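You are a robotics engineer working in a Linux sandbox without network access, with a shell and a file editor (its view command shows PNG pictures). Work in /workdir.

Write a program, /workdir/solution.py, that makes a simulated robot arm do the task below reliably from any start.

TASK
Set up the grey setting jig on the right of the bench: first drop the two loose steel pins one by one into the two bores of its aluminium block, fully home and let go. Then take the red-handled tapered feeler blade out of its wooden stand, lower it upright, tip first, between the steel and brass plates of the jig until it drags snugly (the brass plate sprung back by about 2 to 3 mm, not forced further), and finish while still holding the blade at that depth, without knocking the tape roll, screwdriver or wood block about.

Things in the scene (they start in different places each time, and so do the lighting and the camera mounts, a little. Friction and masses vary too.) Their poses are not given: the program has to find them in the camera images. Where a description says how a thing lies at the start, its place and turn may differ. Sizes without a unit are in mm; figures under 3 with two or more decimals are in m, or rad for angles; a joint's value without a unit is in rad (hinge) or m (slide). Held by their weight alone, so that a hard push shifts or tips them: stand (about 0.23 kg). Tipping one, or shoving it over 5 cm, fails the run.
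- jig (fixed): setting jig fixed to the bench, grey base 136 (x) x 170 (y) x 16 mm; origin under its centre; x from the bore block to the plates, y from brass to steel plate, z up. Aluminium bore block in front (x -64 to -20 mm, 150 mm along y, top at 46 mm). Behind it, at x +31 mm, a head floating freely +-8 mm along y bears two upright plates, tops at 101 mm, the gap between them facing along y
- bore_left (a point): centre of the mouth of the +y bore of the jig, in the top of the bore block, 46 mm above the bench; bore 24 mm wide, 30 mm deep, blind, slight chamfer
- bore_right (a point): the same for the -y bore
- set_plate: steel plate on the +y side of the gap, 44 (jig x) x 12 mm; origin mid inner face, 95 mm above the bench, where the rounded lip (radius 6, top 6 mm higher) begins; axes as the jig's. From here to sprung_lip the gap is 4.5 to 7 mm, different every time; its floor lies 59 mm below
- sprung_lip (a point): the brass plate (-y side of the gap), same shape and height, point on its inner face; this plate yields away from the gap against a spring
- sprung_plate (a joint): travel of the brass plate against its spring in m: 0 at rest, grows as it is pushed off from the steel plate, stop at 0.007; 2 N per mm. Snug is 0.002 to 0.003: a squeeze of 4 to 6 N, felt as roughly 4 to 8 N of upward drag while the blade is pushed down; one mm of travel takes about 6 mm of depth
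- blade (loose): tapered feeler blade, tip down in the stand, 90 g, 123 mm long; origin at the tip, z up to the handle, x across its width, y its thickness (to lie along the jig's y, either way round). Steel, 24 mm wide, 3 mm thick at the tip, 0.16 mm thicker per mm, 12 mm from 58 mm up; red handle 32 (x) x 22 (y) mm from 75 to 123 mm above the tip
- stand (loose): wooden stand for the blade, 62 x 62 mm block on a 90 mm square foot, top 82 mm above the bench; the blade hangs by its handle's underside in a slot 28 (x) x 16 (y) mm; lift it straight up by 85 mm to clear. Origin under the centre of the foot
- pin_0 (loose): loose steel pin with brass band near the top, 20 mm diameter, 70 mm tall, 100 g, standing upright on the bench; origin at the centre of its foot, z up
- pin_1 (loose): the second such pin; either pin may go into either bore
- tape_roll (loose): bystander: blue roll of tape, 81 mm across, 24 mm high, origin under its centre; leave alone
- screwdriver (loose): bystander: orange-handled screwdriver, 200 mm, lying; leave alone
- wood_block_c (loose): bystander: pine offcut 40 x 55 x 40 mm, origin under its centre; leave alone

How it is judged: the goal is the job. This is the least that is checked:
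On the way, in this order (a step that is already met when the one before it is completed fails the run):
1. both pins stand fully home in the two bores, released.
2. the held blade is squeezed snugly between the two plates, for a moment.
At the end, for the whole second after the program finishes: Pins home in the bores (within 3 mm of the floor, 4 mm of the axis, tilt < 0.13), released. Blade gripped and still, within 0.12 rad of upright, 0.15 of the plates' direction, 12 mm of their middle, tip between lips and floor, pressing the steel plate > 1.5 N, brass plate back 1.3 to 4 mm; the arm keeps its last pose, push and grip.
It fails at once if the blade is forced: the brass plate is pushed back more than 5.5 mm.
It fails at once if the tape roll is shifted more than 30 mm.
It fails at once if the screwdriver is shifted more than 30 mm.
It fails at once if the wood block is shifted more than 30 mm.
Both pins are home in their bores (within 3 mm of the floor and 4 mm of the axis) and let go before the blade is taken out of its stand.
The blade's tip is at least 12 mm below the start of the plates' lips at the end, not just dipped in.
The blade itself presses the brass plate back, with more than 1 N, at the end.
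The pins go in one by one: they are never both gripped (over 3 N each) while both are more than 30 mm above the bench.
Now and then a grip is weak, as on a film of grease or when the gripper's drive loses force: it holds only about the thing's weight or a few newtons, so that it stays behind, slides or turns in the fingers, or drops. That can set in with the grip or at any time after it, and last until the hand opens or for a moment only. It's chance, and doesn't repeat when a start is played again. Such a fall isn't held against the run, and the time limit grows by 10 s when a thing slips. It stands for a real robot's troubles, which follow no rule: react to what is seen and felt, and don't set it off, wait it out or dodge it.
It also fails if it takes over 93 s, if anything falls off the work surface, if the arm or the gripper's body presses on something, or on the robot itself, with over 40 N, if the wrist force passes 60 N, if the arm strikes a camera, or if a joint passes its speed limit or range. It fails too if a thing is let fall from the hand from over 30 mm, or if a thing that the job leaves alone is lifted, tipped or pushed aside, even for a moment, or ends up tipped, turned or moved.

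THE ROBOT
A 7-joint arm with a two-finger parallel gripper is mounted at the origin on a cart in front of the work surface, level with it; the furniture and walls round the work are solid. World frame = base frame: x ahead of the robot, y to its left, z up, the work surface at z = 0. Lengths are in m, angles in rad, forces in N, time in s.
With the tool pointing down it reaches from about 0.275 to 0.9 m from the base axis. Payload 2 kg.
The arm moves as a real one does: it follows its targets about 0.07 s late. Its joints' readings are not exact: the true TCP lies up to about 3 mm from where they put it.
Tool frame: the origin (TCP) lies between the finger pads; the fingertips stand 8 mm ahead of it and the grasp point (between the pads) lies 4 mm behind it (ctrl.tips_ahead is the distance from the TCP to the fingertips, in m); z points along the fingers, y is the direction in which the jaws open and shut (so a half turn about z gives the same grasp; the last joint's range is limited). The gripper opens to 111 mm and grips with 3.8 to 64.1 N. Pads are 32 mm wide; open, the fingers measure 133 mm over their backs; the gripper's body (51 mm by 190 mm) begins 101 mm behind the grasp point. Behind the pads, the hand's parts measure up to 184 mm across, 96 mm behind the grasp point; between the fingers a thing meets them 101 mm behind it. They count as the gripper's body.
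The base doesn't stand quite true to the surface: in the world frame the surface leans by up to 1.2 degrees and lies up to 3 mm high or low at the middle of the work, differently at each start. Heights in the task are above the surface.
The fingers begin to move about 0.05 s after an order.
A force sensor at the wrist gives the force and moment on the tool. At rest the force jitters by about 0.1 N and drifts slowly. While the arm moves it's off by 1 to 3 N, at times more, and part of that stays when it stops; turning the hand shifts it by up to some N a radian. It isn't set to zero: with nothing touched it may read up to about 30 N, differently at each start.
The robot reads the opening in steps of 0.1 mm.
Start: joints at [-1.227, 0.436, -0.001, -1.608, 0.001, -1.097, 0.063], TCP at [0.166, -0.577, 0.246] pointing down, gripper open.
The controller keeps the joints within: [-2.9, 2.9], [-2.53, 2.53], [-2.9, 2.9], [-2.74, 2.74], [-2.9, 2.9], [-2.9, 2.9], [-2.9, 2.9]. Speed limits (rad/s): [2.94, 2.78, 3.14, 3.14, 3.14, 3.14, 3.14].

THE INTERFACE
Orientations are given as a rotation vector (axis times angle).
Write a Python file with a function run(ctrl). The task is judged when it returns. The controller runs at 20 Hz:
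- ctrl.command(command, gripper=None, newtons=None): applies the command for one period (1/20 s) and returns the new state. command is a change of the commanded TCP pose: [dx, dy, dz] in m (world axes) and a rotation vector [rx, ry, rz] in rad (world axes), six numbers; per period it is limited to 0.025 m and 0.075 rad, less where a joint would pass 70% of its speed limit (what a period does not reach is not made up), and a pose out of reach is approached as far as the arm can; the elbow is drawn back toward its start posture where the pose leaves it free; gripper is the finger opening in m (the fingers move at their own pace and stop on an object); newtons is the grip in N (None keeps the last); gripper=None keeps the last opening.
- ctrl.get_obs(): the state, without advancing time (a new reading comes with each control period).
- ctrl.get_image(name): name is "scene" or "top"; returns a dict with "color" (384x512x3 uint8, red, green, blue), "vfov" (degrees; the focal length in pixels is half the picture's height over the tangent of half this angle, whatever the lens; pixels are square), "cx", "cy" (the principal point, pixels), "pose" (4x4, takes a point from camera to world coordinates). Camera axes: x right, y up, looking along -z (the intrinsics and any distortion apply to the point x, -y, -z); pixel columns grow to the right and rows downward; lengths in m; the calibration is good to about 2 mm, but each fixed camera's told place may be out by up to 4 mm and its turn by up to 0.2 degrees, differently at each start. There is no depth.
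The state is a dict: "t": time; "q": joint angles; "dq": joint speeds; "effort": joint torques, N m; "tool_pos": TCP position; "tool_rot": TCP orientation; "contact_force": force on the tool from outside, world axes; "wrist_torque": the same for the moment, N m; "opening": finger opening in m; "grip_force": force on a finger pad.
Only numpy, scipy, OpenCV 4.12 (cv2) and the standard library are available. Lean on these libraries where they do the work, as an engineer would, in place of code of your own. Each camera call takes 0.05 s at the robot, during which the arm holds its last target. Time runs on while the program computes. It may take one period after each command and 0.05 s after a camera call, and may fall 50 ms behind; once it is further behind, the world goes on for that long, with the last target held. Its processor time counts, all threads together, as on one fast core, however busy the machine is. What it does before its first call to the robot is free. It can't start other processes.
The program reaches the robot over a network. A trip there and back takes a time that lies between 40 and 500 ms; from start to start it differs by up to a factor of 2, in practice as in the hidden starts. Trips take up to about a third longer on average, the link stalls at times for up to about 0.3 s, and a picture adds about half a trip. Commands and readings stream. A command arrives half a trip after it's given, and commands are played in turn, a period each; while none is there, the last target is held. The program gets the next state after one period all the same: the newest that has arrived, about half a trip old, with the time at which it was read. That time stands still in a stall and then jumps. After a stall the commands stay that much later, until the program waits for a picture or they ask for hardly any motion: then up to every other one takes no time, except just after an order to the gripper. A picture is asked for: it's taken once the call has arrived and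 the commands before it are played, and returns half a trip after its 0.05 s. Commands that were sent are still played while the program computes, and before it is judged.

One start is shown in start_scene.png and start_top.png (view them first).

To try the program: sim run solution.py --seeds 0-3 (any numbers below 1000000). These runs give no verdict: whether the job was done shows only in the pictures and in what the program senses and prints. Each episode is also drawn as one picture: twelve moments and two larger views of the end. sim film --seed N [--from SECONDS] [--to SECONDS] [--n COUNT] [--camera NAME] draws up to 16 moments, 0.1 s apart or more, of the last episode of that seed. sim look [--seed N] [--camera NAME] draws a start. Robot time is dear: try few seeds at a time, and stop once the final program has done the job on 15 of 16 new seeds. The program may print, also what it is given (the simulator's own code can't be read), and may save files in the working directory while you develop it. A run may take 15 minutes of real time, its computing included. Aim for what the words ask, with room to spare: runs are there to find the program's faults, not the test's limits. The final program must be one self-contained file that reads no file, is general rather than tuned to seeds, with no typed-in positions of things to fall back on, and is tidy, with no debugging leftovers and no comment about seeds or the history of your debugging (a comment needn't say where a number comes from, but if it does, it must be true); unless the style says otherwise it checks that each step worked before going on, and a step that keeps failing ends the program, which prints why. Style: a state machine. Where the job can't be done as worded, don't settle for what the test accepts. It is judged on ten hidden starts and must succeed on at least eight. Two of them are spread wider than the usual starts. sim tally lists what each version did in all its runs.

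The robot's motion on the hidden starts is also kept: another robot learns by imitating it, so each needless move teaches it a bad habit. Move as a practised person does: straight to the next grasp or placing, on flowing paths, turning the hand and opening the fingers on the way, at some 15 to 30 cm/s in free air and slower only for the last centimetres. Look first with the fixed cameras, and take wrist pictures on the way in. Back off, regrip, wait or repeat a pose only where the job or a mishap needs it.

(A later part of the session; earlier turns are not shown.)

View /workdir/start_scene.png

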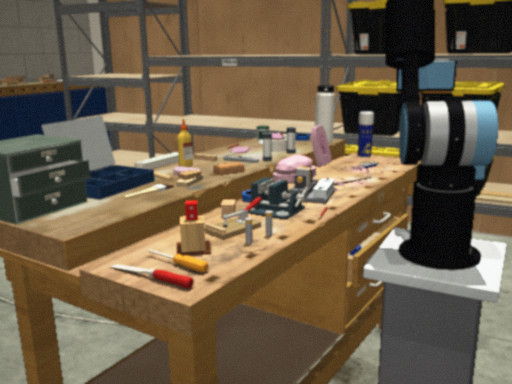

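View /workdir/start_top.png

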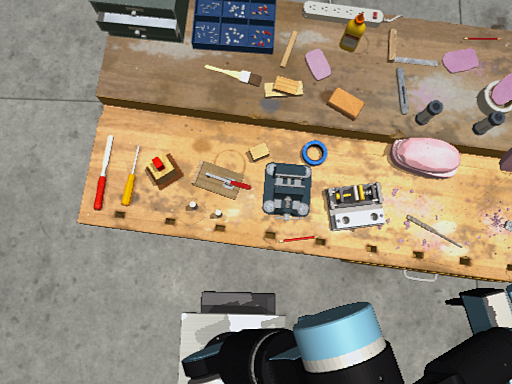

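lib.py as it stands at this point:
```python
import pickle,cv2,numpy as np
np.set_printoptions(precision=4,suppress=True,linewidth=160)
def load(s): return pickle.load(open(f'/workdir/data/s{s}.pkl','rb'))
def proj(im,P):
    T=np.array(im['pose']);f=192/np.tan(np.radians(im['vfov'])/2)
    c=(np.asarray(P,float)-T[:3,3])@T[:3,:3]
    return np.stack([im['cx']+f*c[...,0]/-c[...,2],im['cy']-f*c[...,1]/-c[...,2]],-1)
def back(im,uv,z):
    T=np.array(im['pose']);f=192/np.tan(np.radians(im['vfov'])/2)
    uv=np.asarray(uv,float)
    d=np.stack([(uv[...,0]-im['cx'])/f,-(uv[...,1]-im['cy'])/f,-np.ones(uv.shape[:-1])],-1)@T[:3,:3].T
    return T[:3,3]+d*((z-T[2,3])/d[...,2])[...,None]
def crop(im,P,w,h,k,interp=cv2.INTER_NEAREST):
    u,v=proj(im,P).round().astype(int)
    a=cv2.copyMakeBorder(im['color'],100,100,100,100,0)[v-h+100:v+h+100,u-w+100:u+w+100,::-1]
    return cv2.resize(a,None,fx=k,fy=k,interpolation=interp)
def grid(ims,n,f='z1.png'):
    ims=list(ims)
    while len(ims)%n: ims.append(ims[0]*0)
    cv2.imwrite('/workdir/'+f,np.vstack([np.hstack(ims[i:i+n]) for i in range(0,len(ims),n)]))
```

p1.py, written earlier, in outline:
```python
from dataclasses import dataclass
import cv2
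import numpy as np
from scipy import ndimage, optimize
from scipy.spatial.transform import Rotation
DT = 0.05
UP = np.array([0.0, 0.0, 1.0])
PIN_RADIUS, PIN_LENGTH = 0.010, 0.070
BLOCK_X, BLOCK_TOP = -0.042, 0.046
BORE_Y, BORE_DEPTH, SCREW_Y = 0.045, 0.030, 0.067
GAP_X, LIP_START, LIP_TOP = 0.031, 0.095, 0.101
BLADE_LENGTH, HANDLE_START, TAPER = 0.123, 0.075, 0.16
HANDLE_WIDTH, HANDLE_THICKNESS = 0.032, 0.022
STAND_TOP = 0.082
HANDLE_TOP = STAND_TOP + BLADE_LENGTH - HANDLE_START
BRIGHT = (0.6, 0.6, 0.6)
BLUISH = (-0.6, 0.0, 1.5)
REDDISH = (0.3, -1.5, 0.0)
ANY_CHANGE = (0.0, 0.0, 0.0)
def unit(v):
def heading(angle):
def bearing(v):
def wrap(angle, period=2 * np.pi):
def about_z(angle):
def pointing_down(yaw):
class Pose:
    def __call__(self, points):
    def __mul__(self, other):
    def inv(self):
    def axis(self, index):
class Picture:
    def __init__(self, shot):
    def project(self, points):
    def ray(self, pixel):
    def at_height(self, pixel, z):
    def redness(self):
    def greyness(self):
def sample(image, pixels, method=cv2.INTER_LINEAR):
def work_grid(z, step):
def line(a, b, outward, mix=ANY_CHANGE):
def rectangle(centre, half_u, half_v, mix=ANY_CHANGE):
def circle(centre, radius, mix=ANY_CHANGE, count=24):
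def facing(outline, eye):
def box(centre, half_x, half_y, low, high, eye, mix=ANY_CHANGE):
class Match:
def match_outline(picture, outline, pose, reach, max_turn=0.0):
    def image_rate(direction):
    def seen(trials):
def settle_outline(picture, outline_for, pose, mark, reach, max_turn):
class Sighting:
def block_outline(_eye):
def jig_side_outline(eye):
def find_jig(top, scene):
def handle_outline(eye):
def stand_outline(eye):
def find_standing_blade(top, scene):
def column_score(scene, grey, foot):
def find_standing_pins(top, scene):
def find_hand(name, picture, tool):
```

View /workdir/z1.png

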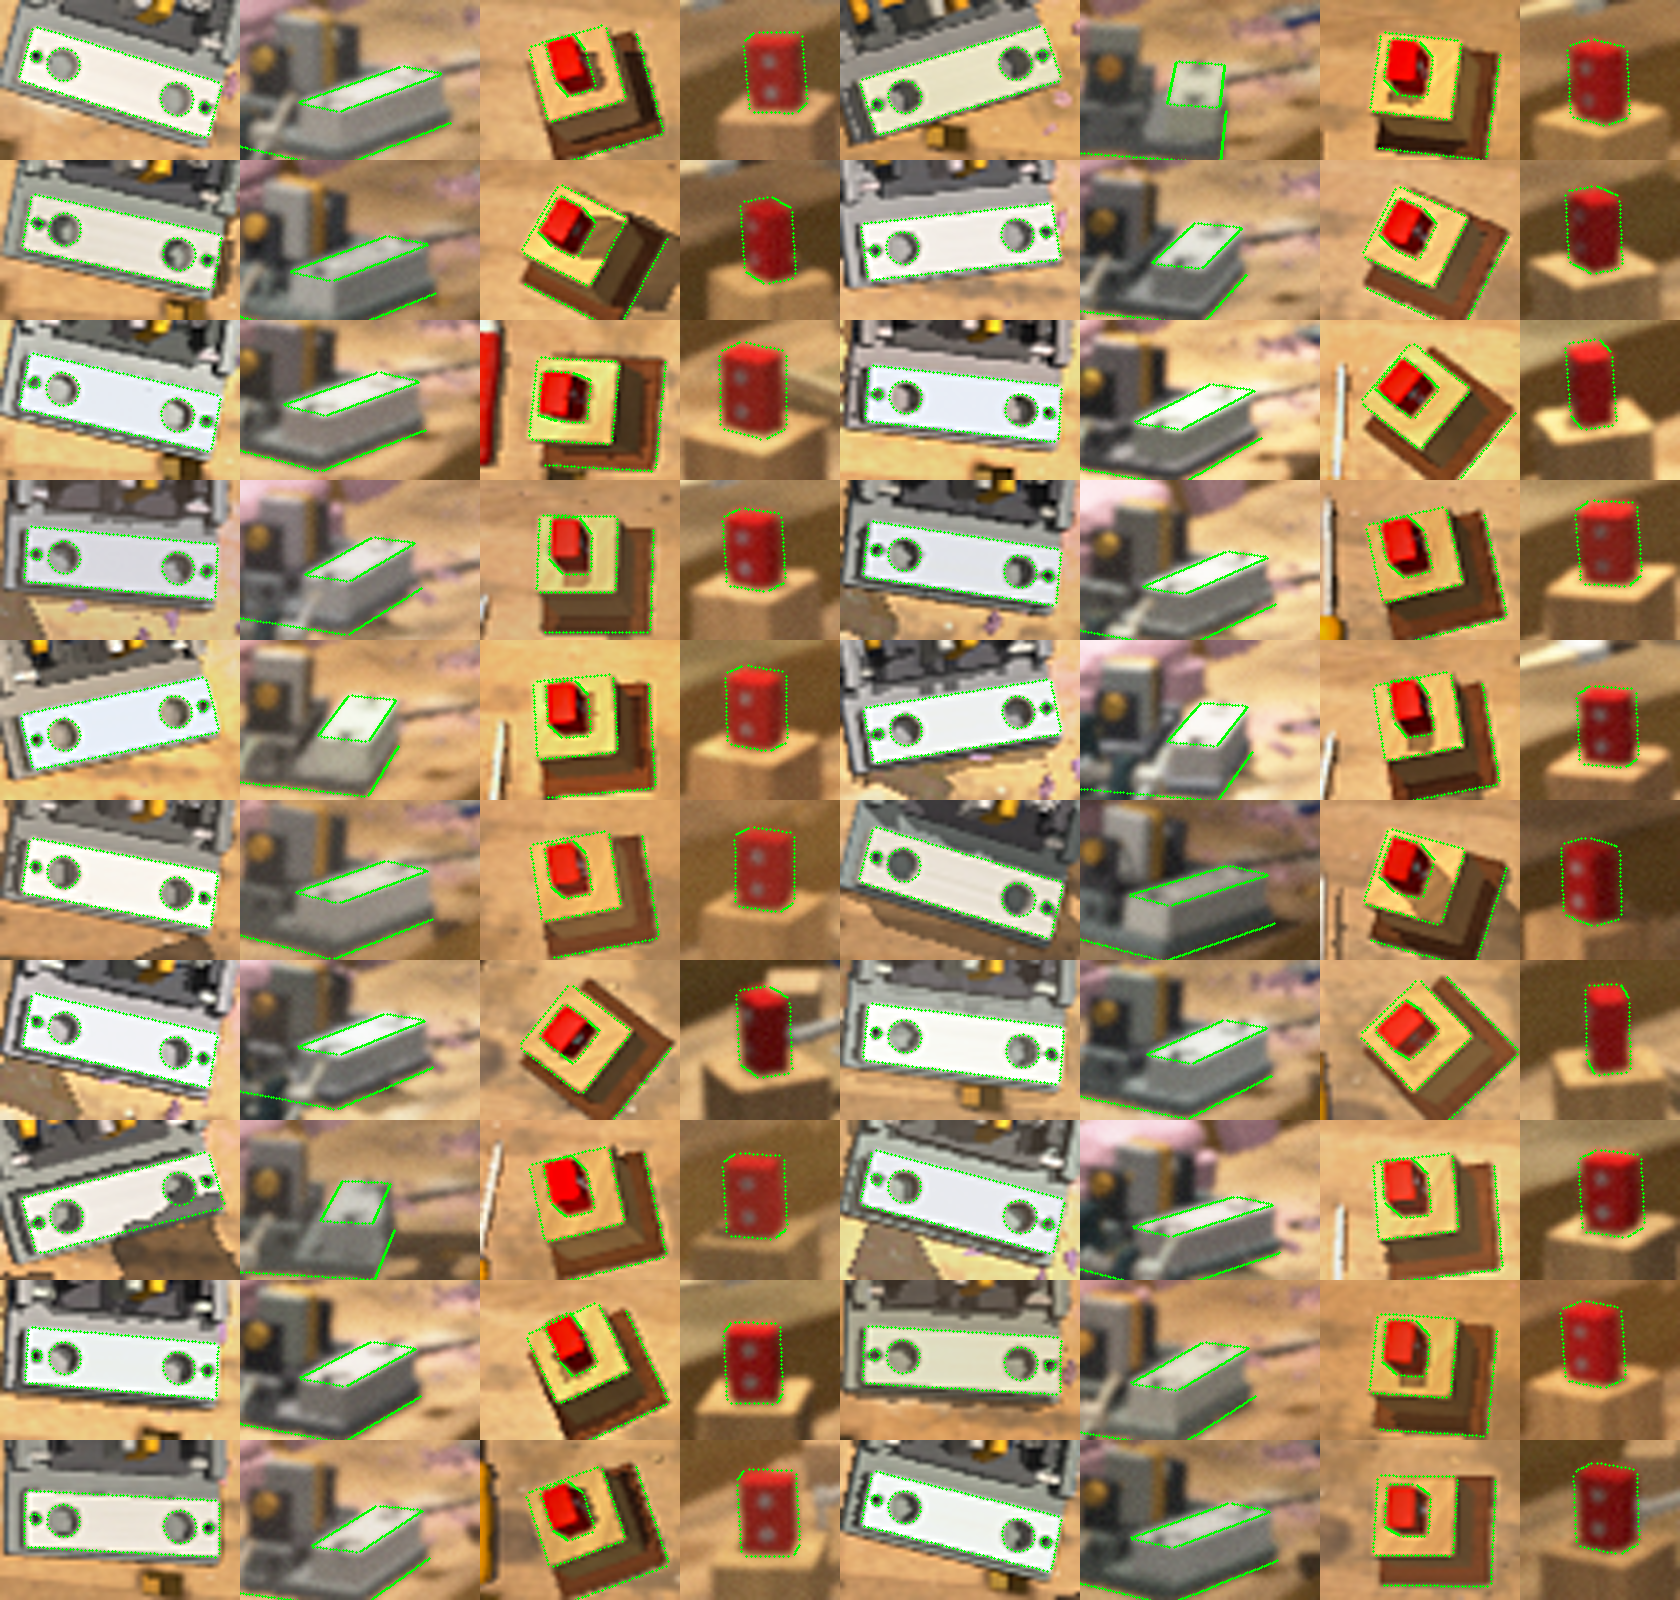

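```bash
cd /workdir; cat > t2.py <<'E'
from lib import *
import p1
from p1 import *
p1.DBG=lambda *a:0
o=[]
for s in range(20):
    d=load(s);top,sc=Picture(d['top'][0]),Picture(d['scene'][0])
    j=find_jig(top,sc)
    J=Pose(top.at_height(j.pixels['top'],BLOCK_TOP)-about_z(j.yaw).apply([BLOCK_X,0,BLOCK_TOP]),about_z(j.yaw))
    y,x=np.meshgrid(np.arange(-.03,.03,.000125),np.arange(0,.062,.0004))
    P=np.dstack([x,y,0*x+.099]);a=sample(top.rgb,top.project(J(P.reshape(-1,3)).reshape(P.shape)),cv2.INTER_CUBIC).clip(0,255).astype('u1')[...,::-1].copy()
    a[:,240]=(0,255,0);a[:15,::40]=(0,0,255);o.append(a)
grid(o,4)
d=load(3);top,sc=Picture(d['top'][0]),Picture(d['scene'][0])
a=cv2.resize(d['scene'][0]['color'][150:240,210:340,::-1],None,fx=8,fy=8,interpolation=cv2.INTER_CUBIC)
for uv in ((60+445/2,90+142/2),(60+492/2,90+200/2),(60+466/2,90+245/2),(60+392/2,90+190/2)):
  for z in np.arange(0.04,.15,.02):
    P=top.at_height(np.array(uv),z);p=(sc.project(P)+[-1.5,0]-[210,150]+.5)*8
    cv2.circle(a,tuple(p.astype(int)),3,(0,255,0),-1);cv2.putText(a,'%d'%round(z*1e3),tuple(p.astype(int)+5),0,.5,(0,255,255))
cv2.imwrite('z2.png',a)
E
python3 t2.py
```

View /workdir/z1.png

View /workdir/z2.png

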